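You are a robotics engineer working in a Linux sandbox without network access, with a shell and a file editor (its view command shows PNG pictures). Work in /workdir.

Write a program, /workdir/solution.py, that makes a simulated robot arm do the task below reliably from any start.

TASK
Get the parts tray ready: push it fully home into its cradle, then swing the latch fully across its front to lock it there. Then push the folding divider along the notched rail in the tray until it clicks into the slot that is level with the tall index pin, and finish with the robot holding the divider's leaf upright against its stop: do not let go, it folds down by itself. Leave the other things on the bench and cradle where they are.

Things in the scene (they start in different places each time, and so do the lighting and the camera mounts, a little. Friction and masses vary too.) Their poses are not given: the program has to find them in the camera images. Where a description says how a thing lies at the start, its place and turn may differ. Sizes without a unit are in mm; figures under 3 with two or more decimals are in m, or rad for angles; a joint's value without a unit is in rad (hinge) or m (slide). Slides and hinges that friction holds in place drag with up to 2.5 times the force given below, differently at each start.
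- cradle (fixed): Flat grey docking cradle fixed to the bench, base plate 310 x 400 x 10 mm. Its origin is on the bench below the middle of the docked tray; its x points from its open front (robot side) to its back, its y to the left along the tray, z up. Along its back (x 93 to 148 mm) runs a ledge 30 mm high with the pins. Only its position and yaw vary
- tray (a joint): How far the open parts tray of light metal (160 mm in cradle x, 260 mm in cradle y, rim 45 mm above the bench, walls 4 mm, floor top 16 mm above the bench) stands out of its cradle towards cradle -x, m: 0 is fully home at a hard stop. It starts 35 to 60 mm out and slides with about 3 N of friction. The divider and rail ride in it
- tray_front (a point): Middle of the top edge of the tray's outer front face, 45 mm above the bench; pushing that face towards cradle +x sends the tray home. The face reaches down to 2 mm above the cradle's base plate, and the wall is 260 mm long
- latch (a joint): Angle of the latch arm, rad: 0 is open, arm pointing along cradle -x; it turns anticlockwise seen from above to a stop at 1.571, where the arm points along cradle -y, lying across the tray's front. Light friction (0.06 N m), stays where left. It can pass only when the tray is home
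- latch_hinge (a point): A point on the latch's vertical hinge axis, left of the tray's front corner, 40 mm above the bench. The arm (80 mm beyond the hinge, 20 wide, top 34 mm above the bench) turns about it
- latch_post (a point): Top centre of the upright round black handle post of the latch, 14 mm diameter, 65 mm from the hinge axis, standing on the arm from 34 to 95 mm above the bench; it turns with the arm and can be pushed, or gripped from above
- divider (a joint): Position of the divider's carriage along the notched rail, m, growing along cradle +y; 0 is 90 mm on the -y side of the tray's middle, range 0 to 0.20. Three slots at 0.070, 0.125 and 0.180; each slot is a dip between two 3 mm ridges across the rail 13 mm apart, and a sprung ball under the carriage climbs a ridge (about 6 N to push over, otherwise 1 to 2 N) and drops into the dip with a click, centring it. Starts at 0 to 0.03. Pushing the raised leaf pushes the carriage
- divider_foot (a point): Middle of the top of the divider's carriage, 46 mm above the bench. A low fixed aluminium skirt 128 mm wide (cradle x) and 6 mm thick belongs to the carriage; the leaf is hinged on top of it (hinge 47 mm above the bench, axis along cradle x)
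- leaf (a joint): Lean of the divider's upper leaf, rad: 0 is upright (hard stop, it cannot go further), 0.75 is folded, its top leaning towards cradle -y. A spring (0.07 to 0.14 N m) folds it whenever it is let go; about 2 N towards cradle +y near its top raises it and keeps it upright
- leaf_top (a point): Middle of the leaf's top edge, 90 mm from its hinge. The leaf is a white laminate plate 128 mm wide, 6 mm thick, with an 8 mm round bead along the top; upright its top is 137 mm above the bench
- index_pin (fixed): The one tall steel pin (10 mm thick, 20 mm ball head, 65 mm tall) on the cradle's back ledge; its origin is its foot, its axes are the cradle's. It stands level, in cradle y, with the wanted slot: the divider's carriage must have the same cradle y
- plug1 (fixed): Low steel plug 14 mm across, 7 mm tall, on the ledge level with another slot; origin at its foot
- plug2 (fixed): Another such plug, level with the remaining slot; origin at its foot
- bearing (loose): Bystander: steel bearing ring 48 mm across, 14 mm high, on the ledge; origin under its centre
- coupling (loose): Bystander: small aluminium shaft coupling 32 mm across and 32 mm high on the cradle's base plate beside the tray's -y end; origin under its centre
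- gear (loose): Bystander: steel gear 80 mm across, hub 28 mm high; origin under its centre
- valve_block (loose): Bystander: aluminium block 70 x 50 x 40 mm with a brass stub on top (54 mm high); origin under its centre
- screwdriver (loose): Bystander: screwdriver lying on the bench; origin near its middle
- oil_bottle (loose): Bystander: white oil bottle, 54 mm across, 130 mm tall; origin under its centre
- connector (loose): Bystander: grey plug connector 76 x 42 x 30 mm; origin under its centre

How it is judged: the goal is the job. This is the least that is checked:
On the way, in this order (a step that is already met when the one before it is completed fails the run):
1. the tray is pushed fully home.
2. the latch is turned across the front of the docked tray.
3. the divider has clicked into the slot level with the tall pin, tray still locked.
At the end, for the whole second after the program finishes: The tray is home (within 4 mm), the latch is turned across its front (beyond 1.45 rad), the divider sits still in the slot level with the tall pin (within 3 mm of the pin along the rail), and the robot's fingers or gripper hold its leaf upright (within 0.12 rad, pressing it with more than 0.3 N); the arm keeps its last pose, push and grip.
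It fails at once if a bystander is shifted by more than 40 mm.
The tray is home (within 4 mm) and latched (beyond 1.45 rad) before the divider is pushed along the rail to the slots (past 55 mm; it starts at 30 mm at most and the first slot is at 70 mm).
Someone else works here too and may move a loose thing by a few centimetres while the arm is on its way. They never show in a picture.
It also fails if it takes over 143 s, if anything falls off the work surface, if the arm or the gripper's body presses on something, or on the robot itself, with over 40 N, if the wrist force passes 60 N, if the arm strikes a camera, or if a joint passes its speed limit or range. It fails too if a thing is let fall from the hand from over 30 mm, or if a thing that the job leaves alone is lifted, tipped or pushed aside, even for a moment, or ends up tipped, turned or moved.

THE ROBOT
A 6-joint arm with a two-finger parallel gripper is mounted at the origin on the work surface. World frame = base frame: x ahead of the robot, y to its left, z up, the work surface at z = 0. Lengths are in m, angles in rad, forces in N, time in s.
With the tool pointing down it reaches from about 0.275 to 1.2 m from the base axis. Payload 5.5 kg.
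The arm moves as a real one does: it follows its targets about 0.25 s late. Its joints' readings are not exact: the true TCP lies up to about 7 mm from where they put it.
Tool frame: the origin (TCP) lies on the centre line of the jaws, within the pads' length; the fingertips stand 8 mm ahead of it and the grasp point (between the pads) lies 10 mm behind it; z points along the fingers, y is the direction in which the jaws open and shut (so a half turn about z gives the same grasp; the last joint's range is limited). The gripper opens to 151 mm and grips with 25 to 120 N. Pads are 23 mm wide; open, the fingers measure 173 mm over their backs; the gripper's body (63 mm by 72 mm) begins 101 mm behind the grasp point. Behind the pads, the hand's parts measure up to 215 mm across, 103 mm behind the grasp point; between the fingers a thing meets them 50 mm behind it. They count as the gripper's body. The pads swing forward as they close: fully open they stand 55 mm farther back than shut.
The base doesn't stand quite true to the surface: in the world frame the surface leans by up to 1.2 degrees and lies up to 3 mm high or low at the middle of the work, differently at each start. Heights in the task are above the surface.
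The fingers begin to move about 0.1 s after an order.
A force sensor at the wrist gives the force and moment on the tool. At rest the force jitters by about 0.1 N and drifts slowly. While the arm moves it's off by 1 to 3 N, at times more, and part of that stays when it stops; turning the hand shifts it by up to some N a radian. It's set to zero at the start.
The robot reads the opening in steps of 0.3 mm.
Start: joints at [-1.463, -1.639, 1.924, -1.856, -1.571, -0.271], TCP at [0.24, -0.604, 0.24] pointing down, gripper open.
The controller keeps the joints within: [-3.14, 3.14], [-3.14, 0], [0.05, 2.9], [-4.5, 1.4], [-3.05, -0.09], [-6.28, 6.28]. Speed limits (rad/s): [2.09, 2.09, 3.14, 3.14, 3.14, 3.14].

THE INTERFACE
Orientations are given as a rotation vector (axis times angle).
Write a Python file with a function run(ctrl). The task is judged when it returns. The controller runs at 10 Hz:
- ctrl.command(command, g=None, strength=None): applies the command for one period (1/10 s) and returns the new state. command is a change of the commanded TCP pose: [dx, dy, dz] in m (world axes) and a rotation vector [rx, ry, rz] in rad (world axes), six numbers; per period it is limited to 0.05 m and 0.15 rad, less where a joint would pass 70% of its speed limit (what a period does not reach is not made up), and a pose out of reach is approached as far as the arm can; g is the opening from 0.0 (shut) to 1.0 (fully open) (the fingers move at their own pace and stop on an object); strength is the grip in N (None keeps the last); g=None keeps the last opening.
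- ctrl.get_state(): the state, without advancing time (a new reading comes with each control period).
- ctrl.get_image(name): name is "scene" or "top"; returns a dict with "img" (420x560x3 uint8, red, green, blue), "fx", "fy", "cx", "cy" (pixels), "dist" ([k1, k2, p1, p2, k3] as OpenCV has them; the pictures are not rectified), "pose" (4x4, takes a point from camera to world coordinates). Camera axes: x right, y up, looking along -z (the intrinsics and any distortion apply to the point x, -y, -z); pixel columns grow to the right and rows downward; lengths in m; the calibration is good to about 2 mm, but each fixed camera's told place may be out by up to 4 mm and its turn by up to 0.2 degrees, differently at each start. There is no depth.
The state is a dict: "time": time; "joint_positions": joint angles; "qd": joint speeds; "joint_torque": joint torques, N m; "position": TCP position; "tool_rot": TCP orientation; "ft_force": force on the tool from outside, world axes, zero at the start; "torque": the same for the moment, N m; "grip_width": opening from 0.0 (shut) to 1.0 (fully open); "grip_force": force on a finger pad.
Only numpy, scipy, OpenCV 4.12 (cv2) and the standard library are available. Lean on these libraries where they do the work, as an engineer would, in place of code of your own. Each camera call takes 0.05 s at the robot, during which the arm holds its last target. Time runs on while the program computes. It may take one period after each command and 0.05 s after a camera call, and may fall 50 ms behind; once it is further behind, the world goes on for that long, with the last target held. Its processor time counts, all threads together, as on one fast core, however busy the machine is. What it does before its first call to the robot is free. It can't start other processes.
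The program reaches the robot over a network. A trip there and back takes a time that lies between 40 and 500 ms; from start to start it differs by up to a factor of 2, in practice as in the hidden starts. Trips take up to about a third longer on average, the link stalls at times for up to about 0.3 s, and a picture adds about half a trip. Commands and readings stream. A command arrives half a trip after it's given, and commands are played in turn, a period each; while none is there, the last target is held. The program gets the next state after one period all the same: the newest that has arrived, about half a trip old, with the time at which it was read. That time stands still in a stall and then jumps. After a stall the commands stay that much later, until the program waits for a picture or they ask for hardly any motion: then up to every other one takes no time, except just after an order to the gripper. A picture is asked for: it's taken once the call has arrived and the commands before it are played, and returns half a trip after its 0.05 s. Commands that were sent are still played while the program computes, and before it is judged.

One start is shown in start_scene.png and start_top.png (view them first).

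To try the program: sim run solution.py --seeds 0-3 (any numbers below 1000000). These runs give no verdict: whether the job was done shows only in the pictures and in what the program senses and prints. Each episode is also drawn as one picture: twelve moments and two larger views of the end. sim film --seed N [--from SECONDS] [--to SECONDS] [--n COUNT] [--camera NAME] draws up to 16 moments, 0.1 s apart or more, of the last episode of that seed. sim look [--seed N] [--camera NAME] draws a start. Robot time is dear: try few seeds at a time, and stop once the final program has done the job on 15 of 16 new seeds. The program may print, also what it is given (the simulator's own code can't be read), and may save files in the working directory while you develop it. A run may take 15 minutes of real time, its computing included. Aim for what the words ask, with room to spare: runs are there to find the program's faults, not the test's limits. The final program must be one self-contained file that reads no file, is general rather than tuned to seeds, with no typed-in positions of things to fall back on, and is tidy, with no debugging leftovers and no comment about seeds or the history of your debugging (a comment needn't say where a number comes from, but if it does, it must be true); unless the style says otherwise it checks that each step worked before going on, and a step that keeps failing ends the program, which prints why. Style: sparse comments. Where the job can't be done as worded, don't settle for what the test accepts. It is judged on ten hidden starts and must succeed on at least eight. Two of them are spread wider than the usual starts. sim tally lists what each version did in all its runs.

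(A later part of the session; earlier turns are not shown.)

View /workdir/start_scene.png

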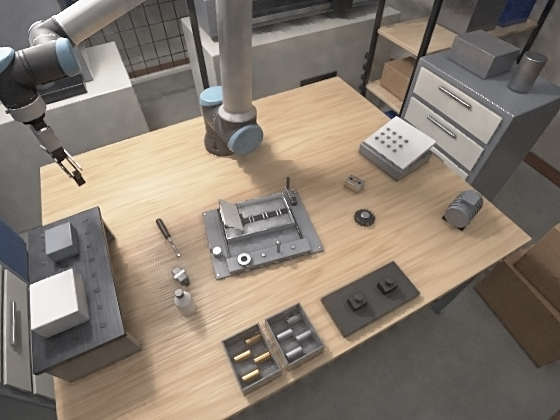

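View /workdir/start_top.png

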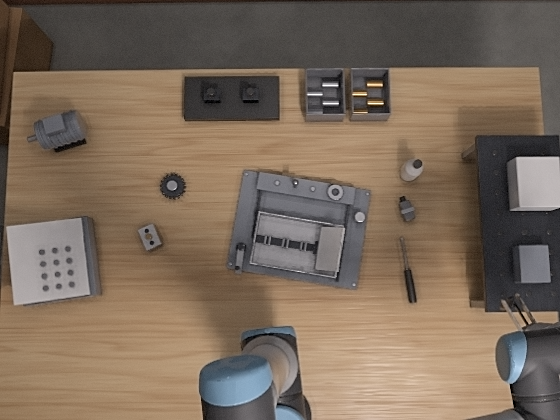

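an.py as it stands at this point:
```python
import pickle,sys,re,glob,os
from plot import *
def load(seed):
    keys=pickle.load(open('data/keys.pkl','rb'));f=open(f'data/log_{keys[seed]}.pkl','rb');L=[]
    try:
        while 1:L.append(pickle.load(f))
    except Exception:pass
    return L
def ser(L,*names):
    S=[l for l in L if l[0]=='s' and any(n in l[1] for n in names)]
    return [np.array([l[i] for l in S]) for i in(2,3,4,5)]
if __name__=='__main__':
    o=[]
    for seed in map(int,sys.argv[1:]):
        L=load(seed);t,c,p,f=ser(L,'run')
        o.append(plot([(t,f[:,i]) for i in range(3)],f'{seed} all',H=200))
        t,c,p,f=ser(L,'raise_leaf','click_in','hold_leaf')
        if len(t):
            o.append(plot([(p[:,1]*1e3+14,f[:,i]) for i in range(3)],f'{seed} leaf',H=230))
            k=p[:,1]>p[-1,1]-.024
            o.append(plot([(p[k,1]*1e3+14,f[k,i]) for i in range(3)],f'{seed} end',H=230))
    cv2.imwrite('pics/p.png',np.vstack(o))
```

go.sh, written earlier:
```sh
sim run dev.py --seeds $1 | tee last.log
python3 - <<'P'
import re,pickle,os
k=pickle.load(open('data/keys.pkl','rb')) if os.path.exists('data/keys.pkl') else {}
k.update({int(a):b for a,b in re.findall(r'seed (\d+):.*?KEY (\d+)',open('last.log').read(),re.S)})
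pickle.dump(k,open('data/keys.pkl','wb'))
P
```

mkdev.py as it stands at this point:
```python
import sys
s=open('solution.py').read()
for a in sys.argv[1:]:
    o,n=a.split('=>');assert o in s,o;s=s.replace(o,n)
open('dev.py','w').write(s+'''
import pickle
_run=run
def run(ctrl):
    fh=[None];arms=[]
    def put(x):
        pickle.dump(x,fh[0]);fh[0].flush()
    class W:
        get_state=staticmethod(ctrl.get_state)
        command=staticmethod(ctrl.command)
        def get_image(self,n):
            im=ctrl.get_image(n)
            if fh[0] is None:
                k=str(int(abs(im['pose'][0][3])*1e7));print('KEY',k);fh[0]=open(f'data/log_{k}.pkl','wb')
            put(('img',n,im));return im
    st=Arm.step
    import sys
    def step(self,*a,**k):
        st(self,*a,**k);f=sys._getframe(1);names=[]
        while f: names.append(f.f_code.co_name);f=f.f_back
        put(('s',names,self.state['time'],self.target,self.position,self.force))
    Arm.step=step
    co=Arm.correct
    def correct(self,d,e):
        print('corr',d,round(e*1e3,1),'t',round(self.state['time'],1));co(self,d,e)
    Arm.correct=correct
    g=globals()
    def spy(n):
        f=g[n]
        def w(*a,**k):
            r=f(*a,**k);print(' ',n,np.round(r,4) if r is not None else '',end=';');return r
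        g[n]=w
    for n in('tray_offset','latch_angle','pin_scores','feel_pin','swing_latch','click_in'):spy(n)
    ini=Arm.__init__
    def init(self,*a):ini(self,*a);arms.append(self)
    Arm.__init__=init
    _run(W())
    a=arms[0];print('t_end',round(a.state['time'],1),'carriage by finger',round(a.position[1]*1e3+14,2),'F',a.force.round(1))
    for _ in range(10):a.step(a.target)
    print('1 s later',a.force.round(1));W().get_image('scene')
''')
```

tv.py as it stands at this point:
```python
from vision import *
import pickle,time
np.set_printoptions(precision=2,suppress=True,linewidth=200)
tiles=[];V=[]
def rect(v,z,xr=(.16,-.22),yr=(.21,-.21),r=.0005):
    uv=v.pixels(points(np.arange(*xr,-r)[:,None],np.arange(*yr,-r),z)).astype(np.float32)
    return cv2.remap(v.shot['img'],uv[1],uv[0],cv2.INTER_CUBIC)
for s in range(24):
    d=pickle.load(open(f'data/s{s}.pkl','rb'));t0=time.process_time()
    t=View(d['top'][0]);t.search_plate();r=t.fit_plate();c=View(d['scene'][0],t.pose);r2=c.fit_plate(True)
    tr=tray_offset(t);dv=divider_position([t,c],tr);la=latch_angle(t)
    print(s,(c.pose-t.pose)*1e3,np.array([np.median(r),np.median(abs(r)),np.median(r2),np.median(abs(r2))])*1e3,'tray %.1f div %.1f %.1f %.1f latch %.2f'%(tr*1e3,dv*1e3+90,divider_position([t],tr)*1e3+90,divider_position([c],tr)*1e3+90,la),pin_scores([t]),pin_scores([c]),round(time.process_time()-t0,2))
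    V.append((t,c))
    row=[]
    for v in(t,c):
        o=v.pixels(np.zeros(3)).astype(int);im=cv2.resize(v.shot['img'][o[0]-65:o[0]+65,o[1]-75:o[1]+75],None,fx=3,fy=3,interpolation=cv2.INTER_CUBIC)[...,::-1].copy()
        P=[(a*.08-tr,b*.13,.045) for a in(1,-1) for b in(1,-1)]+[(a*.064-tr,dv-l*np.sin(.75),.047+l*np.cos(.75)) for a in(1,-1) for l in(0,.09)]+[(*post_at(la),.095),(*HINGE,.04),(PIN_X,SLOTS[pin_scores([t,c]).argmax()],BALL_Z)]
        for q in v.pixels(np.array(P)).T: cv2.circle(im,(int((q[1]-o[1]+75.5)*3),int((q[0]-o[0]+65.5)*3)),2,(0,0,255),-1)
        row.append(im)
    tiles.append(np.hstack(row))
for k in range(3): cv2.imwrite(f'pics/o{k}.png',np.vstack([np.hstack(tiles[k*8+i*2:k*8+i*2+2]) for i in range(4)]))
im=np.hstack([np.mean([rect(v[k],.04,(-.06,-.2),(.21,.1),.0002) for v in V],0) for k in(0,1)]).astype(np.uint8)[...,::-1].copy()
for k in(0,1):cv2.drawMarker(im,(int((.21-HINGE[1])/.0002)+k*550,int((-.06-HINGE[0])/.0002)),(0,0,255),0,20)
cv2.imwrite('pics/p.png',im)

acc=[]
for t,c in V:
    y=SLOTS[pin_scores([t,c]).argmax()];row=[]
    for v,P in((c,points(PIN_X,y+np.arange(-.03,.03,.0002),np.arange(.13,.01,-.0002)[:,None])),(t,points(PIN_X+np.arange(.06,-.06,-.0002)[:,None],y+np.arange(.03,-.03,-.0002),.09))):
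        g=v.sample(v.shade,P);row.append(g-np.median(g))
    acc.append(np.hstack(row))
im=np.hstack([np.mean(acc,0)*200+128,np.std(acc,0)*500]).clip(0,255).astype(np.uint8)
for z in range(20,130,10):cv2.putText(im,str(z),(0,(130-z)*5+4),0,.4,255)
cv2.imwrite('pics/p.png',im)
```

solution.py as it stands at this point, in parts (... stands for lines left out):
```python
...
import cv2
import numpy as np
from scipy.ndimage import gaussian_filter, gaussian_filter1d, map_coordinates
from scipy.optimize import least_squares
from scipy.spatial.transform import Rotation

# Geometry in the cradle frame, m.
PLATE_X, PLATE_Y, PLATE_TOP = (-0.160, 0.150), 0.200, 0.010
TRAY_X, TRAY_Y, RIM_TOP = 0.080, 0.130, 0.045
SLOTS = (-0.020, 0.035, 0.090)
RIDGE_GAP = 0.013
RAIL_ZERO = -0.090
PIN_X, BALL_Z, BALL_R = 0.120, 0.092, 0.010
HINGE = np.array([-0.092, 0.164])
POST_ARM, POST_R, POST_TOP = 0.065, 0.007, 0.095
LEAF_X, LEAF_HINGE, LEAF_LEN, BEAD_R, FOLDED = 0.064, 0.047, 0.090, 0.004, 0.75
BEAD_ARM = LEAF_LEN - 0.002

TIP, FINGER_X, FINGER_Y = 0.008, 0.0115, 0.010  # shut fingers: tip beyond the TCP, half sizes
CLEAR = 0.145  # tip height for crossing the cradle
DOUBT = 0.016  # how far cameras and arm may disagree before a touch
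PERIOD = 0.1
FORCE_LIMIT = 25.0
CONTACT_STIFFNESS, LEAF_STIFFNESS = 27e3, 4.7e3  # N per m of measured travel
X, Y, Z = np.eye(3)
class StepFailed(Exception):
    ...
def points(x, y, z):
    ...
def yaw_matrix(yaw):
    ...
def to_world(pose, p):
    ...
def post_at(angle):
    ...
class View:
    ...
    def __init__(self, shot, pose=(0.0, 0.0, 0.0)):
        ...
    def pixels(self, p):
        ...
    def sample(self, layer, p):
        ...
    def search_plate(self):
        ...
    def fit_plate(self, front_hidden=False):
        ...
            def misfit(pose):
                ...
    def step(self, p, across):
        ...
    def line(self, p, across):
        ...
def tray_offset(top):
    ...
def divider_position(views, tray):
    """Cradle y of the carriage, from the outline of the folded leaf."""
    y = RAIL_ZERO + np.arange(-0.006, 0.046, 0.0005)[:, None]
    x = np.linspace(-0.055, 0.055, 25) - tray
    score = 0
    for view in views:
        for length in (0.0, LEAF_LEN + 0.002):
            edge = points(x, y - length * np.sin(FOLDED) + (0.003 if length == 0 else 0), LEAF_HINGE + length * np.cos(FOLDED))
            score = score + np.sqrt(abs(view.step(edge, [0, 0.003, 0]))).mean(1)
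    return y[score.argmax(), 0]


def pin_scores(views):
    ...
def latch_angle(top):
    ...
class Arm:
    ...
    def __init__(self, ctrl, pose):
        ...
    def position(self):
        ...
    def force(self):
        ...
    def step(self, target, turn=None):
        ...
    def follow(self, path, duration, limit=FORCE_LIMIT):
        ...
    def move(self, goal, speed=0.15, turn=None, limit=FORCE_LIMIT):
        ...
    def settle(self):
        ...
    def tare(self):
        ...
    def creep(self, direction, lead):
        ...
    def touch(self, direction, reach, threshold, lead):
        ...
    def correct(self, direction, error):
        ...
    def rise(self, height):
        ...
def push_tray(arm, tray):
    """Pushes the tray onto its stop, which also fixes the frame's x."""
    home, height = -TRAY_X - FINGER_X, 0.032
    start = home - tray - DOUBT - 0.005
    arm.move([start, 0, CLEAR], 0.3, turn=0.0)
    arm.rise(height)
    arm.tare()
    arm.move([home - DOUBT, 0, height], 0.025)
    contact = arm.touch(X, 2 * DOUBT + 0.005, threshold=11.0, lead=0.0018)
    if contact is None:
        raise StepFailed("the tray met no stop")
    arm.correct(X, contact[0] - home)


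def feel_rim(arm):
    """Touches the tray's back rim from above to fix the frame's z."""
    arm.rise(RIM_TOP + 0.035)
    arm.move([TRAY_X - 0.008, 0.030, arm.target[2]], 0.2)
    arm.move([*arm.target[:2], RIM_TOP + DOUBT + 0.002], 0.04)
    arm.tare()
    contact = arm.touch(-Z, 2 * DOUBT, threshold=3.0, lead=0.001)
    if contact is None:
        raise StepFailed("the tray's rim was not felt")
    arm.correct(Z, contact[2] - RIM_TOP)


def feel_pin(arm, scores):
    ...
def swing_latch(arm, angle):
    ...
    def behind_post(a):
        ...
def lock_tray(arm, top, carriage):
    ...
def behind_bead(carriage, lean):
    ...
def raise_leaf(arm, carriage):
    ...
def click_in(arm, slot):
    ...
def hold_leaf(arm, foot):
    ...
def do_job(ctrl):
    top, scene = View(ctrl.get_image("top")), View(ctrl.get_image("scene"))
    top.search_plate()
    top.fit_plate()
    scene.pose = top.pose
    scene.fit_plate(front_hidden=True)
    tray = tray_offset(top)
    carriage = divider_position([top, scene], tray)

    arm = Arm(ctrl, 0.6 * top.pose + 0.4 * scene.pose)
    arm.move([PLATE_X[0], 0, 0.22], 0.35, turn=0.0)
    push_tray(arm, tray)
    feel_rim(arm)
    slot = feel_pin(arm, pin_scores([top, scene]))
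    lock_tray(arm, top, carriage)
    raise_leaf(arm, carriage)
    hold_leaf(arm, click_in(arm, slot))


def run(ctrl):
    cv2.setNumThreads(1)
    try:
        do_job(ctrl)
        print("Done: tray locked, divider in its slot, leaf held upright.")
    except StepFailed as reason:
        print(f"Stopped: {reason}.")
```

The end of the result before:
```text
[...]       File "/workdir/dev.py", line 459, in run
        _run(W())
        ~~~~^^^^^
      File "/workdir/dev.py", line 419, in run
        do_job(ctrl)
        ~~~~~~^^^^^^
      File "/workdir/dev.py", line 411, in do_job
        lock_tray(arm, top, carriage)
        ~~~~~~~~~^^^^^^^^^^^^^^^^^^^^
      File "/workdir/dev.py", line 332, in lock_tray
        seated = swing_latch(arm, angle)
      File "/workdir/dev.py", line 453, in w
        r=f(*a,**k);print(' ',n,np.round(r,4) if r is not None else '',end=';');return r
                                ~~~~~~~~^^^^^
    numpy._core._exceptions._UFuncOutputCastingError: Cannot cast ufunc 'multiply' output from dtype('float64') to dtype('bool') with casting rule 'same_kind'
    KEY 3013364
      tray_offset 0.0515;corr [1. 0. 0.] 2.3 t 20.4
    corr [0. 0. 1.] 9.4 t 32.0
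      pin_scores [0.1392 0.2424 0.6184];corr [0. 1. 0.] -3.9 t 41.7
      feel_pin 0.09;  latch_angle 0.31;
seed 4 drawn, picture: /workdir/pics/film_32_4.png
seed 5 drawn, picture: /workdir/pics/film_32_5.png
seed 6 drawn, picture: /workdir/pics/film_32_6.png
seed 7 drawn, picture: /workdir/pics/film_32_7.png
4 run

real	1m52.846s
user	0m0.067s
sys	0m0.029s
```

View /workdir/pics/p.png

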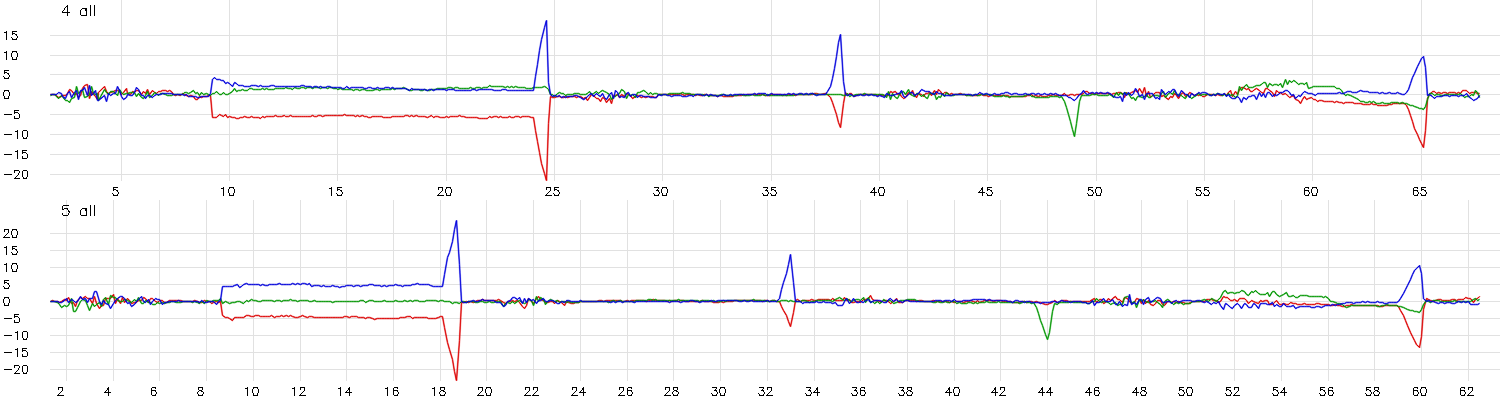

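```bash
cd /workdir; sed -i 's/np.round(r,4) if/np.round(np.array(r,float),4) if/' mkdev.py
sed -i 's/^TIP, FINGER_X, FINGER_Y = 0.008, 0.0115, 0.010.*/TIP, FINGER_X, FINGER_Y = 0.014, 0.0115, 0.010  # shut fingers, as felt: tip below the TCP, half sizes/; s/RIM_TOP + DOUBT + 0.002\], 0.04/RIM_TOP + DOUBT], 0.04/; s/threshold=3.0, lead=0.001)/threshold=3.0, lead=0.0014)/' solution.py
python3 mkdev.py; time bash go.sh 6-7; python3 an.py 6 7
```

View /workdir/pics/p.png

```text
seed 6: ran (99.09 s, 0.3 s of it while the program computed)
  peaks (forces smoothed over 0.04 s; joint_speed as a share of its limit): {'wrist_N': 26.4, 'joint_speed': 0.45}
  printed:
    KEY 3815615
      tray_offset 0.041;corr [1. 0. 0.] 1.9 t 21.9
    corr [0. 0. 1.] 1.0 t 34.8
      pin_scores [0.1365 0.5767 0.2868];corr [0. 1. 0.] -2.0 t 45.1
      feel_pin 0.035;  latch_angle 0.19;  swing_latch 1.0;  tray_offset 0.0005;  latch_angle 1.58;  click_in 0.0075;Done: tray locked, divider in its slot, leaf held upright.
    t_end 96.1 carriage by finger 35.18 F [-1.1 -3.7  1.8]
    1 s later [-1.1 -3.7  1.7]
seed 7: ran (98.02 s, 0.51 s of it while the program computed)
  peaks (forces smoothed over 0.04 s; joint_speed as a share of its limit): {'wrist_N': 26.23, 'joint_speed': 0.49}
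  printed:
    KEY 3013364
      tray_offset 0.0515;corr [1. 0. 0.] 2.3 t 20.4
    corr [0. 0. 1.] 3.4 t 32.2
      pin_scores [0.1392 0.2424 0.6184];corr [0. 1. 0.] -3.9 t 41.9
      feel_pin 0.09;  latch_angle 0.31;  swing_latch 1.0;  tray_offset 0.0005;  latch_angle 1.56;  click_in 0.0622;Done: tray locked, divider in its slot, leaf held upright.
    t_end 95.1 carriage by finger 89.73 F [-0.2 -3.8  1.6]
    1 s later [-0.3 -4.1  1.6]
seed 6 drawn, picture: /workdir/pics/film_34_6.png
seed 7 drawn, picture: /workdir/pics/film_34_7.png
2 run

real	3m19.319s
user	0m0.107s
sys	0m0.024s
```

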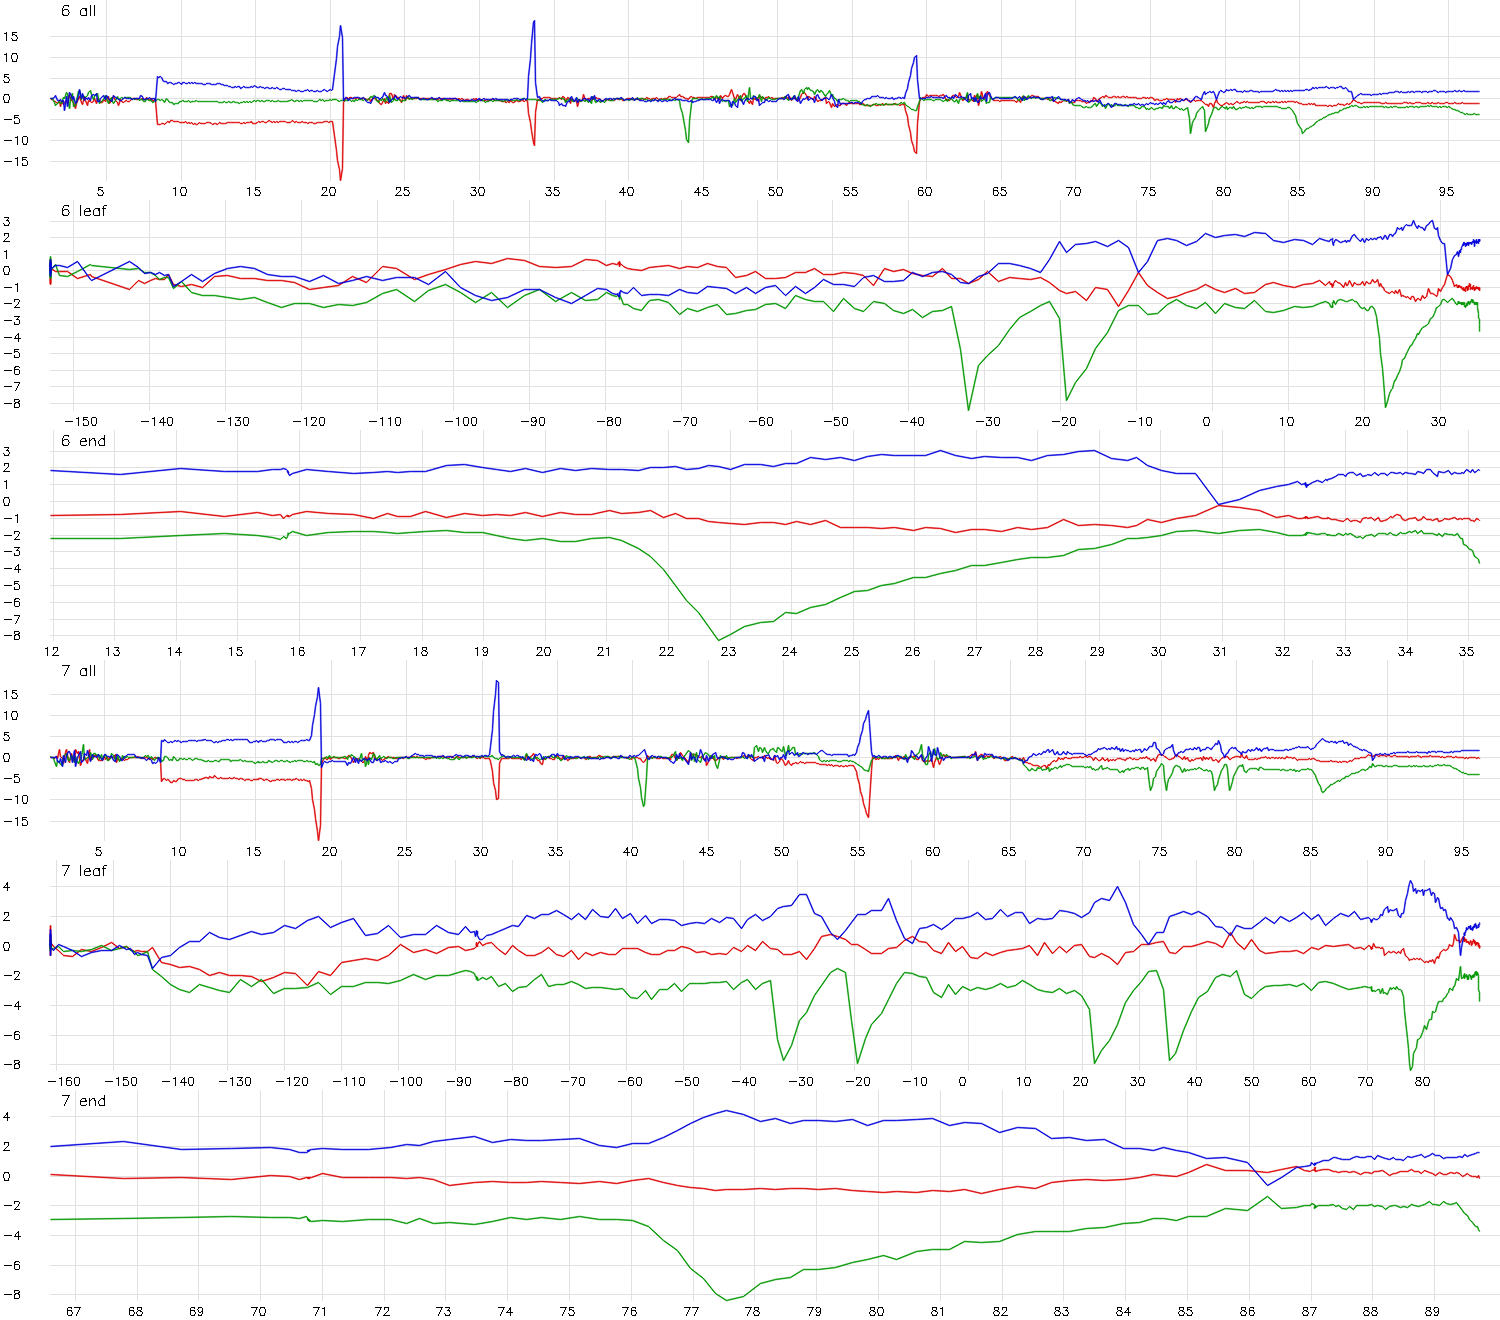

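```bash
cd /workdir; python3 - <<'E'
s=open('solution.py').read()
def rep(a,b):
    global s
    assert a in s,a; s=s.replace(a,b)
rep("threshold=11.0","threshold=13.0")
rep("0.22], 0.35, turn","0.22], 0.28, turn")
rep("TRAY_X, TRAY_Y, RIM_TOP = 0.080, 0.130, 0.045","TRAY_X, RIM_TOP = 0.080, 0.045")
rep("LEAF_X, LEAF_HINGE, LEAF_LEN, BEAD_R, FOLDED = 0.064, 0.047","LEAF_HINGE, LEAF_LEN, BEAD_R, FOLDED = 0.047")
rep('''        for length in (0.0, LEAF_LEN + 0.002):
            edge = points(x, y - length * np.sin(FOLDED) + (0.003 if length == 0 else 0), LEAF_HINGE + length * np.cos(FOLDED))
''','''        for length, shift in ((0.0, 0.003), (LEAF_LEN + 0.002, 0.0)):
            edge = points(x, y + shift - length * np.sin(FOLDED), LEAF_HINGE + length * np.cos(FOLDED))
''')
rep('''    hold_leaf(arm, click_in(arm, slot))
''','''    hold_leaf(arm, click_in(arm, slot))
    offset = arm.position[1] - behind_bead(slot, 0.0)[1]
    print(f"Done: tray locked, divider in slot {SLOTS.index(slot) + 1} ({offset * 1000:+.1f} mm from the pin), "
          f"leaf held with {-arm.force[1]:.1f} N.")
''')
rep('''        print("Done: tray locked, divider in its slot, leaf held upright.")
''','')
open('solution.py','w').write(s)
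E
cat solution.py; sed -i 's/from vision import/from solution import/; s/r=t.fit_plate();/t.fit_plate();r=r2=[0];/; s/r2=c.fit_plate(True)/c.fit_plate(True)/; s/pin_scores(\[t\]),pin_scores(\[c\])/pin_scores([t,c])/' tv.py; python3 tv.py | cut -d']' -f3-
```

```bash
cd /workdir; time sim run solution.py --seeds 100-103
```

```text
"""Docks and latches the parts tray, sets its divider level with the tall pin and holds the leaf up.

The cameras find the cradle, three touches align the arm with it, and the wrist force shows
the stops and the click.
"""
import cv2
import numpy as np
from scipy.ndimage import gaussian_filter, gaussian_filter1d, map_coordinates
from scipy.optimize import least_squares
from scipy.spatial.transform import Rotation

# Geometry in the cradle frame, m.
PLATE_X, PLATE_Y, PLATE_TOP = (-0.160, 0.150), 0.200, 0.010
TRAY_X, RIM_TOP = 0.080, 0.045
SLOTS = (-0.020, 0.035, 0.090)
RIDGE_GAP = 0.013
RAIL_ZERO = -0.090
PIN_X, BALL_Z, BALL_R = 0.120, 0.092, 0.010
HINGE = np.array([-0.092, 0.164])
POST_ARM, POST_R, POST_TOP = 0.065, 0.007, 0.095
LEAF_HINGE, LEAF_LEN, BEAD_R, FOLDED = 0.047, 0.090, 0.004, 0.75
BEAD_ARM = LEAF_LEN - 0.002

TIP, FINGER_X, FINGER_Y = 0.014, 0.0115, 0.010  # shut fingers, as felt: tip below the TCP, half sizes
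CLEAR = 0.145  # tip height for crossing the cradle
DOUBT = 0.016  # how far cameras and arm may disagree before a touch
PERIOD = 0.1
FORCE_LIMIT = 25.0
CONTACT_STIFFNESS, LEAF_STIFFNESS = 27e3, 4.7e3  # N per m of measured travel
X, Y, Z = np.eye(3)


class StepFailed(Exception):
    pass


def points(x, y, z):
    return np.stack(np.broadcast_arrays(x, y, z), -1).astype(float)


def yaw_matrix(yaw):
    return Rotation.from_euler("z", yaw).as_matrix()


def to_world(pose, p):
    return p @ yaw_matrix(pose[2]).T + [pose[0], pose[1], 0.0]


def post_at(angle):
    return HINGE - POST_ARM * np.stack([np.cos(angle), np.sin(angle)], -1)


class View:
    """One picture, and the cradle's pose (x, y, yaw) as that camera sees it."""

    def __init__(self, shot, pose=(0.0, 0.0, 0.0)):
        rgb = shot["img"].astype(np.float32)
        self.shot, self.pose = shot, np.array(pose)
        self.warmth = rgb[..., 0] - rgb[..., 2]
        self.shade = np.log(rgb.mean(2) + 20)
        self.eye = np.asarray(shot["pose"])[:3, 3]

    def pixels(self, p):
        s = self.shot
        q = (to_world(self.pose, p) - self.eye) @ np.asarray(s["pose"])[:3, :3] * [1, -1, -1]
        x, y = q[..., 0] / q[..., 2], q[..., 1] / q[..., 2]
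        k1, k2, p1, p2, k3 = s["dist"]
        r = x * x + y * y
        k = 1 + r * (k1 + r * (k2 + r * k3))
        u = x * k + 2 * p1 * x * y + p2 * (r + 2 * x * x)
        v = y * k + 2 * p2 * x * y + p1 * (r + 2 * y * y)
        return np.stack([s["fy"] * v + s["cy"], s["fx"] * u + s["cx"]])

    def sample(self, layer, p):
        return map_coordinates(layer, self.pixels(p), order=1, mode="nearest")

    def search_plate(self):
        """Finds a grey rectangle of the plate's size on the wooden bench."""
        cell = 0.005
        grid = points(np.arange(0.15, 1.15, cell)[:, None], np.arange(-0.65, 0.65, cell), PLATE_TOP)
        warmth = self.sample(self.warmth / np.exp(self.shade), grid)
        grey = (warmth < 0.5 * np.percentile(warmth, 65)).astype(np.float32)
        span = np.arange(-56, 57) * cell
        best = (-1.0,)
        for yaw in np.arange(-0.9, 0.9, 0.04):
            p = points(span[:, None], span, 0) @ yaw_matrix(yaw)
            out = np.maximum(abs(p[..., 0] - np.mean(PLATE_X)) - np.ptp(PLATE_X) / 2, abs(p[..., 1]) - PLATE_Y)
            inside, border = out < 0, (out > 0) & (out < 0.025)
            kernel = inside / inside.sum() - border / border.sum()
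            _, score, _, (j, i) = cv2.minMaxLoc(cv2.filter2D(grey, -1, kernel.astype(np.float32)))
            best = max(best, (score, *grid[i, j, :2], yaw))
        if best[0] < 0.6:
            raise StepFailed("the cradle is not to be seen")
        self.pose = np.array(best[1:])

    def fit_plate(self, front_hidden=False):
        """Refines the pose on the colour edge between plate and bench."""
        x = np.linspace(PLATE_X[0] + 0.015, PLATE_X[1] - 0.015, 40)
        y = np.linspace(-PLATE_Y + 0.015, PLATE_Y - 0.015, 50)
        y_front = y[y < -0.15] if front_hidden else y[y < 0.12]
        sides = [(points(x, -PLATE_Y, 0), (0, -1, 0)), (points(x, PLATE_Y, 0), (0, 1, 0)),
                 (points(PLATE_X[0], y_front, 0), (-1, 0, 0)), (points(PLATE_X[1], y, 0), (1, 0, 0))]
        edge = np.vstack([p for p, _ in sides])
        normal = np.vstack([np.broadcast_to(n, p.shape) for p, n in sides])
        eye = (self.eye - to_world(self.pose, np.zeros(3))) @ yaw_matrix(self.pose[2])
        edge[((eye - edge) * normal).sum(1) < 0, 2] = PLATE_TOP
        for reach in (0.030, 0.015):
            s = np.arange(-reach, reach, 0.0004)
            profile = self.sample(self.warmth, edge[:, None] + s[:, None] * normal[:, None])
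            peak = gaussian_filter1d(profile, 6, axis=1, order=1).argmax(1)
            found = to_world(self.pose, edge + s[peak, None] * normal)

            def misfit(pose):
                return ((found - to_world(pose, edge)) * (normal @ yaw_matrix(pose[2]).T)).sum(1)

            self.pose = least_squares(misfit, self.pose, loss="soft_l1", f_scale=0.001).x

    def step(self, p, across):
        """Brightness step across an edge."""
        return self.sample(self.shade, p + across) - self.sample(self.shade, p - across)

    def line(self, p, across):
        """How much brighter a thin line is than its two sides."""
        side = self.sample(self.shade, p + across) + self.sample(self.shade, p - across)
        return self.sample(self.shade, p) - side / 2


def tray_offset(top):
    """How far the tray stands out, from its bright rim and dark rail."""
    out = np.arange(-0.010, 0.080, 0.0005)[:, None]
    y = np.linspace(-0.050, 0.115, 40)
    score = sum(top.line(points(x - out, y, RIM_TOP), [0.004, 0, 0]).mean(1)
                for x in (TRAY_X - 0.002, 0.002 - TRAY_X))
    score += 0.5 * abs(sum(sign * top.step(points(sign * 0.011 - out, y, 0.022), [0.003, 0, 0]).mean(1)
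                           for sign in (1, -1)))
    return out[score.argmax(), 0]


def divider_position(views, tray):
    """Cradle y of the carriage, from the outline of the folded leaf."""
    y = RAIL_ZERO + np.arange(-0.006, 0.046, 0.0005)[:, None]
    x = np.linspace(-0.055, 0.055, 25) - tray
    score = 0
    for view in views:
        for length, shift in ((0.0, 0.003), (LEAF_LEN + 0.002, 0.0)):
            edge = points(x, y + shift - length * np.sin(FOLDED), LEAF_HINGE + length * np.cos(FOLDED))
            score = score + np.sqrt(abs(view.step(edge, [0, 0.003, 0]))).mean(1)
    return y[score.argmax(), 0]


def pin_scores(views):
    """For each slot, how much stands out from the ledge where a tall pin would show."""
    scores = np.zeros(len(SLOTS))
    for view in views:
        detail = gaussian_filter(abs(gaussian_filter(view.shade, 0.6) - gaussian_filter(view.shade, 2.0)), 0.7)
        z = np.linspace(0.070, BALL_Z + 0.003, 8)
        slack = np.linspace(-0.005, 0.005, 5)
        seen = np.array([view.sample(detail, points(PIN_X, y + slack[:, None], z)).mean(1).max() for y in SLOTS])
        scores += seen / seen.sum()
    return scores / len(views)


def latch_angle(top):
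    """From the two edges of the latch arm and the black post on it."""
    angle = np.arange(-0.3, 1.8, 0.01)[:, None]
    along = points(-np.cos(angle), -np.sin(angle), 0)
    across = points(np.sin(angle), -np.cos(angle), 0)
    arm = [*HINGE, 0.034] + np.linspace(0.018, 0.055, 14)[:, None] * along
    edges = sum(np.sqrt(abs(top.step(arm + side * 0.010 * across, 0.003 * across)).mean(1)) for side in (1, -1))
    post = [*HINGE, POST_TOP] + POST_ARM * along
    dark = -top.line(post, 0.011 * along)[:, 0]
    return angle[(edges + dark).argmax(), 0]


class Arm:
    """Moves the shut fingers' tip, pointing down, in the cradle frame."""

    def __init__(self, ctrl, pose):
        self.ctrl, self.yaw0 = ctrl, pose[2]
        self.axes = yaw_matrix(pose[2])
        self.origin = np.array([pose[0], pose[1], TIP])
        self.state = ctrl.get_state()
        self.zero = np.zeros(3)
        self.target = self.position
        self.rotation = Rotation.from_rotvec(self.state["tool_rot"])
        self.turn = np.arctan2(*(self.rotation.apply(X) @ self.axes)[1::-1])

    @property
    def position(self):
        return (self.state["position"] - self.origin) @ self.axes

    @property
    def force(self):
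        return self.state["ft_force"] @ self.axes - self.zero

    def step(self, target, turn=None):
        self.turn = self.turn if turn is None else turn
        rotation = Rotation.from_euler("xz", [np.pi, self.yaw0 + self.turn])
        change = np.r_[self.axes @ (target - self.target), (rotation * self.rotation.inv()).as_rotvec()]
        self.state = self.ctrl.command(change, 0.0, 60.0)
        self.target, self.rotation = np.array(target), rotation

    def follow(self, path, duration, limit=FORCE_LIMIT):
        """Runs along path(s) -> (position, turn), s from 0 to 1, easing in and out."""
        n = max(int(np.ceil(duration / PERIOD)), 3)
        ramp = np.minimum(np.minimum(np.arange(n) + 1, n - np.arange(n)), 5)
        for s in np.cumsum(ramp) / ramp.sum():
            self.step(*path(s))
            if np.linalg.norm(self.force) > limit:
                self.step(self.position)
                raise StepFailed(f"unexpected resistance at {np.round(self.position, 3)} in the cradle frame")

    def move(self, goal, speed=0.15, turn=None, limit=FORCE_LIMIT):
        start, turn0 = self.target, self.turn
        swing = 0.0 if turn is None else turn - turn0
        duration = max(np.linalg.norm(goal - start) / speed, abs(swing) / 1.0) + 0.4
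        self.follow(lambda s: (start + s * (np.asarray(goal) - start), turn0 + s * swing), duration, limit)

    def settle(self):
        """Waits for the arm to come to rest and returns the mean force there."""
        forces = []
        for _ in range(40):
            before = self.state
            self.step(self.target)
            if self.state["time"] > before["time"]:
                moved = np.linalg.norm(self.state["position"] - before["position"])
                near = np.linalg.norm(self.position - self.target) < 0.001
                forces = forces + [self.force] if near and moved < 0.00015 else []
            if len(forces) == 3:
                return np.mean(forces, 0)
        raise StepFailed("the arm does not reach its target")

    def tare(self):
        self.zero = self.zero + self.settle()

    def creep(self, direction, lead):
        """One slow step that stays within `lead` of the newest reading, which bounds the
        force on a hard stop however late the readings come."""
        ahead = (self.target - self.position) @ direction
        self.step(self.target + direction * np.clip(lead - ahead, 0.0, lead / 4))

    def touch(self, direction, reach, threshold, lead):
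        """Creeps until something resists; backs off and returns where, or None."""
        end = self.target @ direction + reach
        for _ in range(int(reach / lead * 20)):
            resistance = -self.force @ direction
            if resistance > threshold:
                contact = self.position - direction * resistance / CONTACT_STIFFNESS
                self.step(self.target - direction * ((self.target - contact) @ direction + 0.001))
                self.move(self.target - 0.004 * direction, 0.05, limit=np.inf)
                self.settle()
                return contact
            if self.position @ direction > end:
                break
            self.creep(direction, lead)
        return None

    def correct(self, direction, error):
        """Shifts the frame by an error that a touch has shown."""
        self.origin = self.origin + self.axes @ direction * error
        self.target = self.target - direction * error

    def rise(self, height):
        self.move([*self.target[:2], height])


def push_tray(arm, tray):
    """Pushes the tray onto its stop, which also fixes the frame's x."""
    home, height = -TRAY_X - FINGER_X, 0.032
    start = home - tray - DOUBT - 0.005
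    arm.move([start, 0, CLEAR], 0.3, turn=0.0)
    arm.rise(height)
    arm.tare()
    arm.move([home - DOUBT, 0, height], 0.025)
    contact = arm.touch(X, 2 * DOUBT + 0.005, threshold=13.0, lead=0.0018)
    if contact is None:
        raise StepFailed("the tray met no stop")
    arm.correct(X, contact[0] - home)


def feel_rim(arm):
    """Touches the tray's back rim from above to fix the frame's z."""
    arm.rise(RIM_TOP + 0.035)
    arm.move([TRAY_X - 0.008, 0.030, arm.target[2]], 0.2)
    arm.move([*arm.target[:2], RIM_TOP + DOUBT], 0.04)
    arm.tare()
    contact = arm.touch(-Z, 2 * DOUBT, threshold=3.0, lead=0.0014)
    if contact is None:
        raise StepFailed("the tray's rim was not felt")
    arm.correct(Z, contact[2] - RIM_TOP)


def feel_pin(arm, scores):
    """Confirms the tall pin by touching its head, which fixes the frame's y. Returns its slot's y."""
    for slot in np.take(SLOTS, np.argsort(-scores)):
        beside = slot - BALL_R - FINGER_Y
        arm.rise(CLEAR)
        arm.move([PIN_X, beside - DOUBT, CLEAR], 0.25)
        arm.move([*arm.target[:2], BALL_Z - 0.013], 0.08)
        arm.tare()
        contact = arm.touch(Y, 2 * DOUBT, threshold=3.0, lead=0.0022)
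        if contact is not None:
            arm.correct(Y, contact[1] - beside)
            return slot
    raise StepFailed("the tall pin was not felt at any slot")


def swing_latch(arm, angle):
    """Leads the post round with the back of a finger. True if it was felt on its stop."""
    def behind_post(a):
        tangent = np.array([np.sin(a), -np.cos(a)])
        return np.r_[post_at(a) - (POST_R + FINGER_Y) * tangent, POST_TOP - 0.020]

    first, last = min(angle, np.pi / 2) - 0.3, np.pi / 2 - 0.09
    arm.rise(CLEAR)
    arm.move([*behind_post(first)[:2], CLEAR], 0.25, turn=first)
    arm.move(behind_post(first))
    arm.tare()
    sweep = last - first
    arm.follow(lambda s: (behind_post(first + s * sweep), first + s * sweep), 0.5 + sweep / 0.45)
    arm.settle()
    contact = arm.touch(X, 0.014, threshold=8.0, lead=0.0016)
    arm.move(arm.target - 0.012 * X)
    arm.rise(CLEAR)
    return contact is not None and abs(contact[0] - behind_post(np.pi / 2)[0]) < 0.005


def lock_tray(arm, top, carriage):
    """Closes the latch, then looks at tray and latch from beside the leaf, out of the camera's way."""
    angle = latch_angle(top)
    for _ in range(2):
        seated = swing_latch(arm, angle)
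        arm.move([0, behind_bead(carriage, FOLDED)[1] - 0.015, CLEAR], 0.25, turn=0.0)
        arm.settle()
        view = View(arm.ctrl.get_image("top"), top.pose)
        tray, angle = tray_offset(view), latch_angle(view)
        if tray > 0.004:
            push_tray(arm, tray)
        elif seated and angle > 1.35:
            return
    raise StepFailed(f"the tray does not lock: {tray * 1000:.0f} mm out, latch at {angle:.2f} rad")


def behind_bead(carriage, lean):
    """Where the fingertip is when its back touches the leaf's bead."""
    overlap = 0.011 + 0.004 * lean / FOLDED
    return np.array([0, carriage - BEAD_ARM * np.sin(lean) - BEAD_R - FINGER_Y,
                     LEAF_HINGE + BEAD_ARM * np.cos(lean) - overlap])


def raise_leaf(arm, carriage):
    """Follows the bead's arc: pushed level, the leaf would stick to the finger and stay folded."""
    arm.move(behind_bead(carriage, FOLDED) - 0.015 * Y)
    arm.tare()
    arm.move(behind_bead(carriage, FOLDED), 0.02)
    arm.follow(lambda s: (behind_bead(carriage, FOLDED * (1 - s)), 0.0), 3.5)
    if np.linalg.norm(arm.settle()) < 0.4:
        raise StepFailed("the leaf is not on the finger")


def click_in(arm, slot):
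    """Pushes the carriage over the slot's near ridge. Returns the finger's y at that ridge's foot."""
    expected = behind_bead(slot - RIDGE_GAP, 0.0)
    arm.move(expected - 0.006 * Y, 0.013)
    sliding = -arm.settle()[1]
    ys, pushes = [arm.position[1]], [sliding]
    while ys[-1] < expected[1] + 0.006:
        if np.linalg.norm(arm.force) > FORCE_LIMIT or len(ys) > 200:
            raise StepFailed("the divider is stuck")
        arm.creep(Y, 0.002)
        ys.append(arm.position[1])
        pushes.append(-arm.force[1])
    crest = int(np.argmax(pushes))
    if pushes[crest] < sliding + 2.5:
        raise StepFailed("no ridge was felt before the slot")
    rising = max(i for i in range(crest) if pushes[i] < sliding + 2.0)
    foot = ys[rising] - (pushes[rising] - sliding) / LEAF_STIFFNESS
    arm.move([0, foot + RIDGE_GAP - 0.002, expected[2]], 0.004)
    if -arm.settle()[1] > pushes[crest] - 2.0:
        raise StepFailed("the divider did not click over the ridge")
    return foot


def hold_leaf(arm, foot):
    """Presses the leaf on its stop with the ball against the far ridge, too lightly to climb it."""
    slack = -arm.settle()[1]
    for _ in range(200):
        if arm.position[1] > foot + RIDGE_GAP + 0.003:
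            break
        slack = min(slack, -arm.force[1] + 0.3)
        if -arm.force[1] > slack + 1.2 and -arm.settle()[1] > slack + 1.2:
            return
        arm.creep(Y, 0.0005)
    raise StepFailed("the leaf's stop was not felt in the slot")


def do_job(ctrl):
    top, scene = View(ctrl.get_image("top")), View(ctrl.get_image("scene"))
    top.search_plate()
    top.fit_plate()
    scene.pose = top.pose
    scene.fit_plate(front_hidden=True)
    tray = tray_offset(top)
    carriage = divider_position([top, scene], tray)

    arm = Arm(ctrl, 0.6 * top.pose + 0.4 * scene.pose)
    arm.move([PLATE_X[0], 0, 0.22], 0.28, turn=0.0)
    push_tray(arm, tray)
    feel_rim(arm)
    slot = feel_pin(arm, pin_scores([top, scene]))
    lock_tray(arm, top, carriage)
    raise_leaf(arm, carriage)
    hold_leaf(arm, click_in(arm, slot))
    offset = arm.position[1] - behind_bead(slot, 0.0)[1]
    print(f"Done: tray locked, divider in slot {SLOTS.index(slot) + 1} ({offset * 1000:+.1f} mm from the pin), "
          f"leaf held with {-arm.force[1]:.1f} N.")


def run(ctrl):
    cv2.setNumThreads(1)
    try:
        do_job(ctrl)
    except StepFailed as reason:
        print(f"Stopped: {reason}.")
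Traceback (most recent call last):
  File "/workdir/tv.py", line 12, in <module>
    print(s,(c.pose-t.pose)*1e3,np.array([np.median(r),np.median(abs(r)),np.median(r2),np.median(abs(r2))])*1e3,'tray %.1f div %.1f %.1f %.1f latch %.2f'%(tr*1e3,dv*1e3+90,divider_position([t],tr)*1e3+90,divider_position([c],tr)*1e3+90,la),pin_scores([t,c]),round(time.process_time()-t0,2))
                                                                 ~~~^^^
TypeError: bad operand type for abs(): 'list'
```

```text
seed 100: ran (115.32 s, 0.65 s of it while the program computed)
  peaks (forces smoothed over 0.04 s; joint_speed as a share of its limit): {'wrist_N': 30.91, 'joint_speed': 0.36}
  printed:
    Done: tray locked, divider in slot 2 (+0.3 mm from the pin), leaf held with 3.2 N.
seed 101: ran (103.04 s, 0.39 s of it while the program computed)
  peaks (forces smoothed over 0.04 s; joint_speed as a share of its limit): {'wrist_N': 38.32, 'joint_speed': 0.29}
  printed:
    Done: tray locked, divider in slot 3 (+0.8 mm from the pin), leaf held with 3.4 N.
seed 102: ran (105.21 s, 0.76 s of it while the program computed)
  peaks (forces smoothed over 0.04 s; joint_speed as a share of its limit): {'wrist_N': 40.43, 'joint_speed': 0.37}
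  printed:
    Done: tray locked, divider in slot 2 (+0.2 mm from the pin), leaf held with 3.0 N.
seed 103: ran (108.49 s, 0.68 s of it while the program computed)
  peaks (forces smoothed over 0.04 s; joint_speed as a share of its limit): {'wrist_N': 36.64, 'joint_speed': 0.34}
  printed:
    Done: tray locked, divider in slot 1 (+0.5 mm from the pin), leaf held with 3.2 N.
seed 100 drawn, picture: /workdir/pics/film_38_100.png
seed 101 drawn, picture: /workdir/pics/film_38_101.png
seed 102 drawn, picture: /workdir/pics/film_38_102.png
seed 103 drawn, picture: /workdir/pics/film_38_103.png
4 run

real	3m15.229s
user	0m0.056s
sys	0m0.004s
```

```bash
cd /workdir; cat > lat.py <<'E'
import numpy as np
def run(ctrl):
    s=ctrl.get_state();z0=s['position'][2];L=[]
    for i in range(25):
        s=ctrl.command([0,0,.001,0,0,0]);L.append(i+1-(s['position'][2]-z0)*1e3)
    print('loop lag in periods',np.round(np.mean(L[14:]),1))
E
sim run lat.py --seeds 100-103 | grep lag;  sim run lat.py --seeds 0,6,7 | grep lag
sed -i 's/r=r2=\[0\]/r=r2=np.zeros(1)/' tv.py;python3 tv.py | cut -d']' -f3-
```

View /workdir/pics/film_38_100.png

```text
    loop lag in periods 6.8
    loop lag in periods 6.1
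    loop lag in periods 7.0
    loop lag in periods 7.3
    loop lag in periods 6.4
    loop lag in periods 5.3
    loop lag in periods 5.2
 tray 49.5 div 11.5 11.0 11.5 latch 0.07 [0.13 0.75 0.12] 0.85
 tray 41.0 div 22.0 21.5 -6.0 latch 0.08 [0.65 0.09 0.26] 0.86
 tray 53.5 div 5.5 5.5 5.0 latch 0.10 [0.13 0.7  0.16] 1.36
 tray 52.5 div 9.0 8.5 9.0 latch 0.19 [0.1  0.13 0.76] 1.31
 tray 59.0 div 18.0 18.0 19.0 latch 0.01 [0.71 0.11 0.18] 1.13
 tray 48.0 div 0.5 0.5 0.5 latch 0.22 [0.08 0.61 0.3 ] 1.11
 tray 41.0 div 12.0 12.0 12.5 latch 0.19 [0.14 0.58 0.29] 1.0
 tray 51.5 div 3.5 4.0 3.5 latch 0.31 [0.14 0.24 0.62] 0.8
 tray 50.5 div 19.5 19.5 19.5 latch 0.15 [0.14 0.56 0.3 ] 0.9
 tray 53.0 div 24.0 23.5 25.0 latch 0.06 [0.56 0.09 0.34] 0.87
 tray 39.5 div 6.0 5.5 6.0 latch 0.27 [0.15 0.68 0.18] 0.81
 tray 57.0 div 29.0 29.5 27.5 latch 0.15 [0.12 0.15 0.72] 0.87
 tray 59.5 div 6.0 5.5 6.0 latch 0.12 [0.65 0.08 0.28] 0.92
 tray 56.0 div 7.5 7.5 7.5 latch 0.13 [0.69 0.11 0.2 ] 0.83
 tray 60.5 div 14.0 13.5 14.0 latch 0.06 [0.14 0.57 0.29] 0.79
 tray 49.5 div 7.5 7.5 8.0 latch 0.30 [0.15 0.72 0.13] 0.83
 tray 39.5 div 8.5 8.5 8.5 latch 0.12 [0.62 0.14 0.24] 0.8
 tray 51.5 div 4.5 4.0 4.5 latch -0.01 [0.1  0.13 0.77] 0.78
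 tray 53.5 div 17.5 17.5 19.0 latch 0.17 [0.11 0.15 0.74] 0.79
 tray 47.0 div 25.5 26.0 25.0 latch 0.26 [0.61 0.09 0.3 ] 0.81
 tray 37.0 div 4.0 4.0 3.5 latch 0.08 [0.12 0.57 0.31] 0.82
 tray 39.0 div 11.5 10.5 11.0 latch 0.23 [0.18 0.22 0.6 ] 0.82
 tray 44.5 div 12.0 12.0 12.5 latch 0.22 [0.25 0.55 0.21] 0.8
 tray 53.0 div 22.5 22.5 23.0 latch 0.17 [0.15 0.13 0.71] 0.94
```

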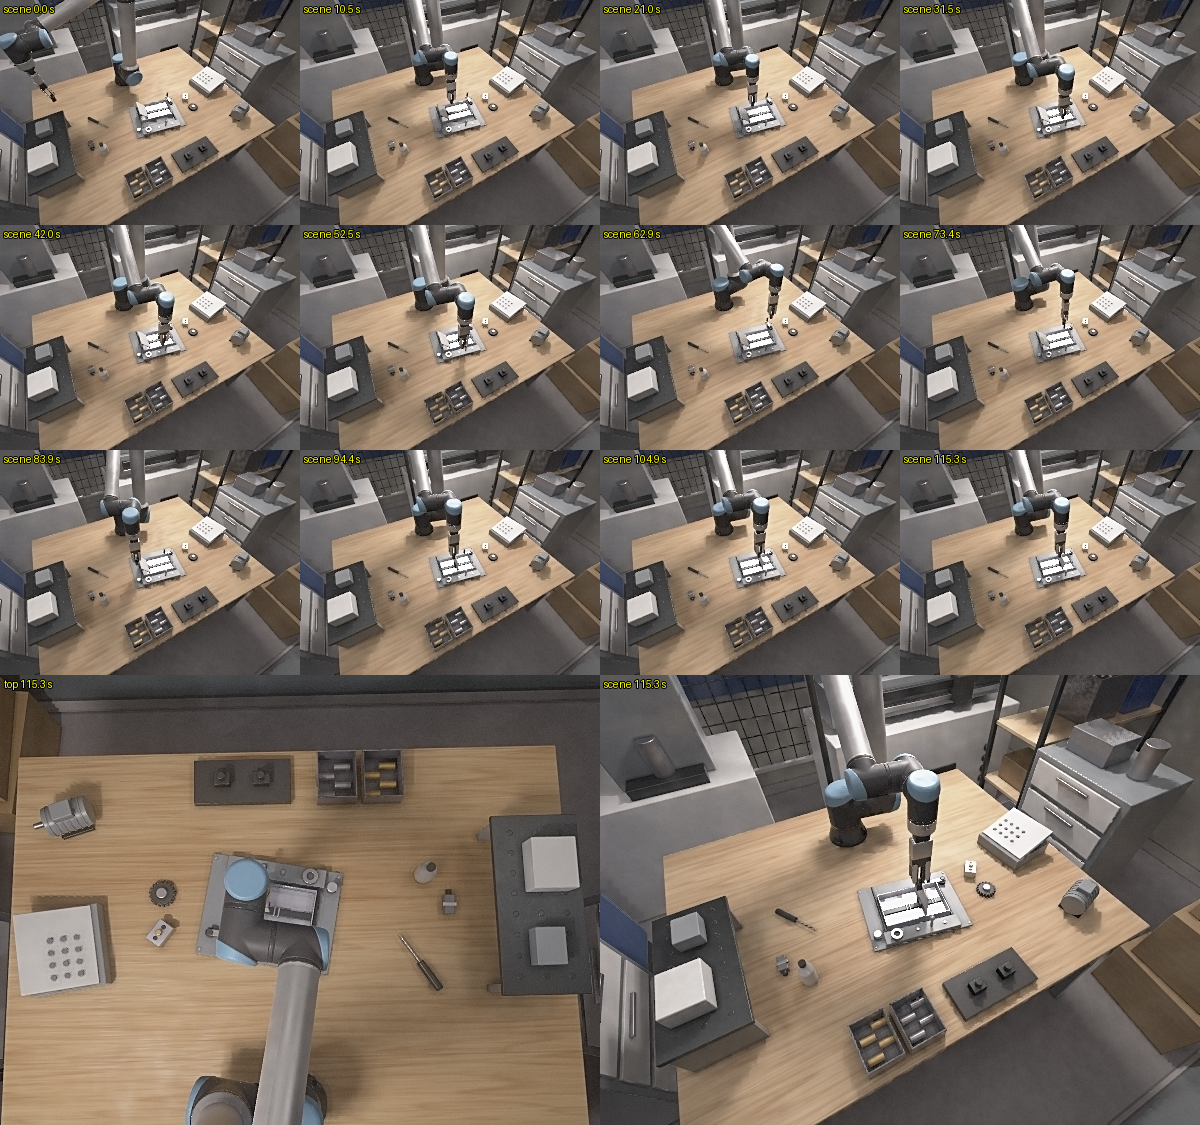

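```bash
cd /workdir; cat > a3.py <<'E'
from an import *
for s,tray,err in((0,49.5,1.1),(1,41,4.0),(4,59,5.5),(5,48,1.2),(6,41,1.9),(7,51.5,2.3)):
    t,c,p,f=ser(load(s),'push_tray');k=np.where((abs(c[:,2]-c[-1,2])<1e-4)&(c[:,0]>c[:,0].min()+1e-4))[0];p=p[k];f=f[k]
    i=np.argmax(-f[:,0]>1.5);print(s,'predicted-true stop mm',round(p[i-1,0]*1e3+tray-(-91.5+err),1),(-f[:i+3,0]).round(1))
E
python3 a3.py
```

```text
0 predicted-true stop mm -0.5 [ 1.4  1.2  1.4  0.4  0.6  0.1  0.6  0.6  0.6  0.7  0.4  0.7  0.5  0.6
 -0.1  0.  -0.1 -0.1  0.1 -0.1  0.3 -0.  -0.1 -0.1 -0.3  0.2  0.2  0.3
  0.8  0.4  0.6  8.2  6.3  6.4]
1 predicted-true stop mm 0.1 [-0.6 -1.  -0.  -0.4  0.   1.1 -0.7 -0.1 -0.   0.2 -0.1  0.   0.  -0.
 -0.  -0.  -0.   0.2  0.   0.3  0.2  0.3 -0.3 -0.2 -0.3 -0.7 -0.1 -0.5
  0.3  0.1 -0.4  3.7  4.1  3.6]
4 predicted-true stop mm -1.2 [-0.1  0.1 -0.1  0.1 -0.3 -0.1  0.2  0.4  0.3  0.3  1.1  1.3  0.4  0.7
  0.5  0.4  0.2  0.2  5.6  5.7  5.8]
5 predicted-true stop mm -0.3 [-0.   0.1  0.1  0.   0.1 -0.2  0.1  0.2  0.5 -0.1 -0.  -0.1  0.5  0.2
 -0.1  0.2  0.1  4.   4.8  4.6]
6 predicted-true stop mm -22.6 [-0.3 -0.5  0.5  0.9  1.6  0.3  0.6]
7 predicted-true stop mm 0.7 [ 0.1 -0.1  0.   0.1  0.   0.2  0.1 -0.1  0.3  0.4  0.3  0.6 -0.   0.1
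  0.3  0.1  0.5  5.7  4.9  5.1]
```

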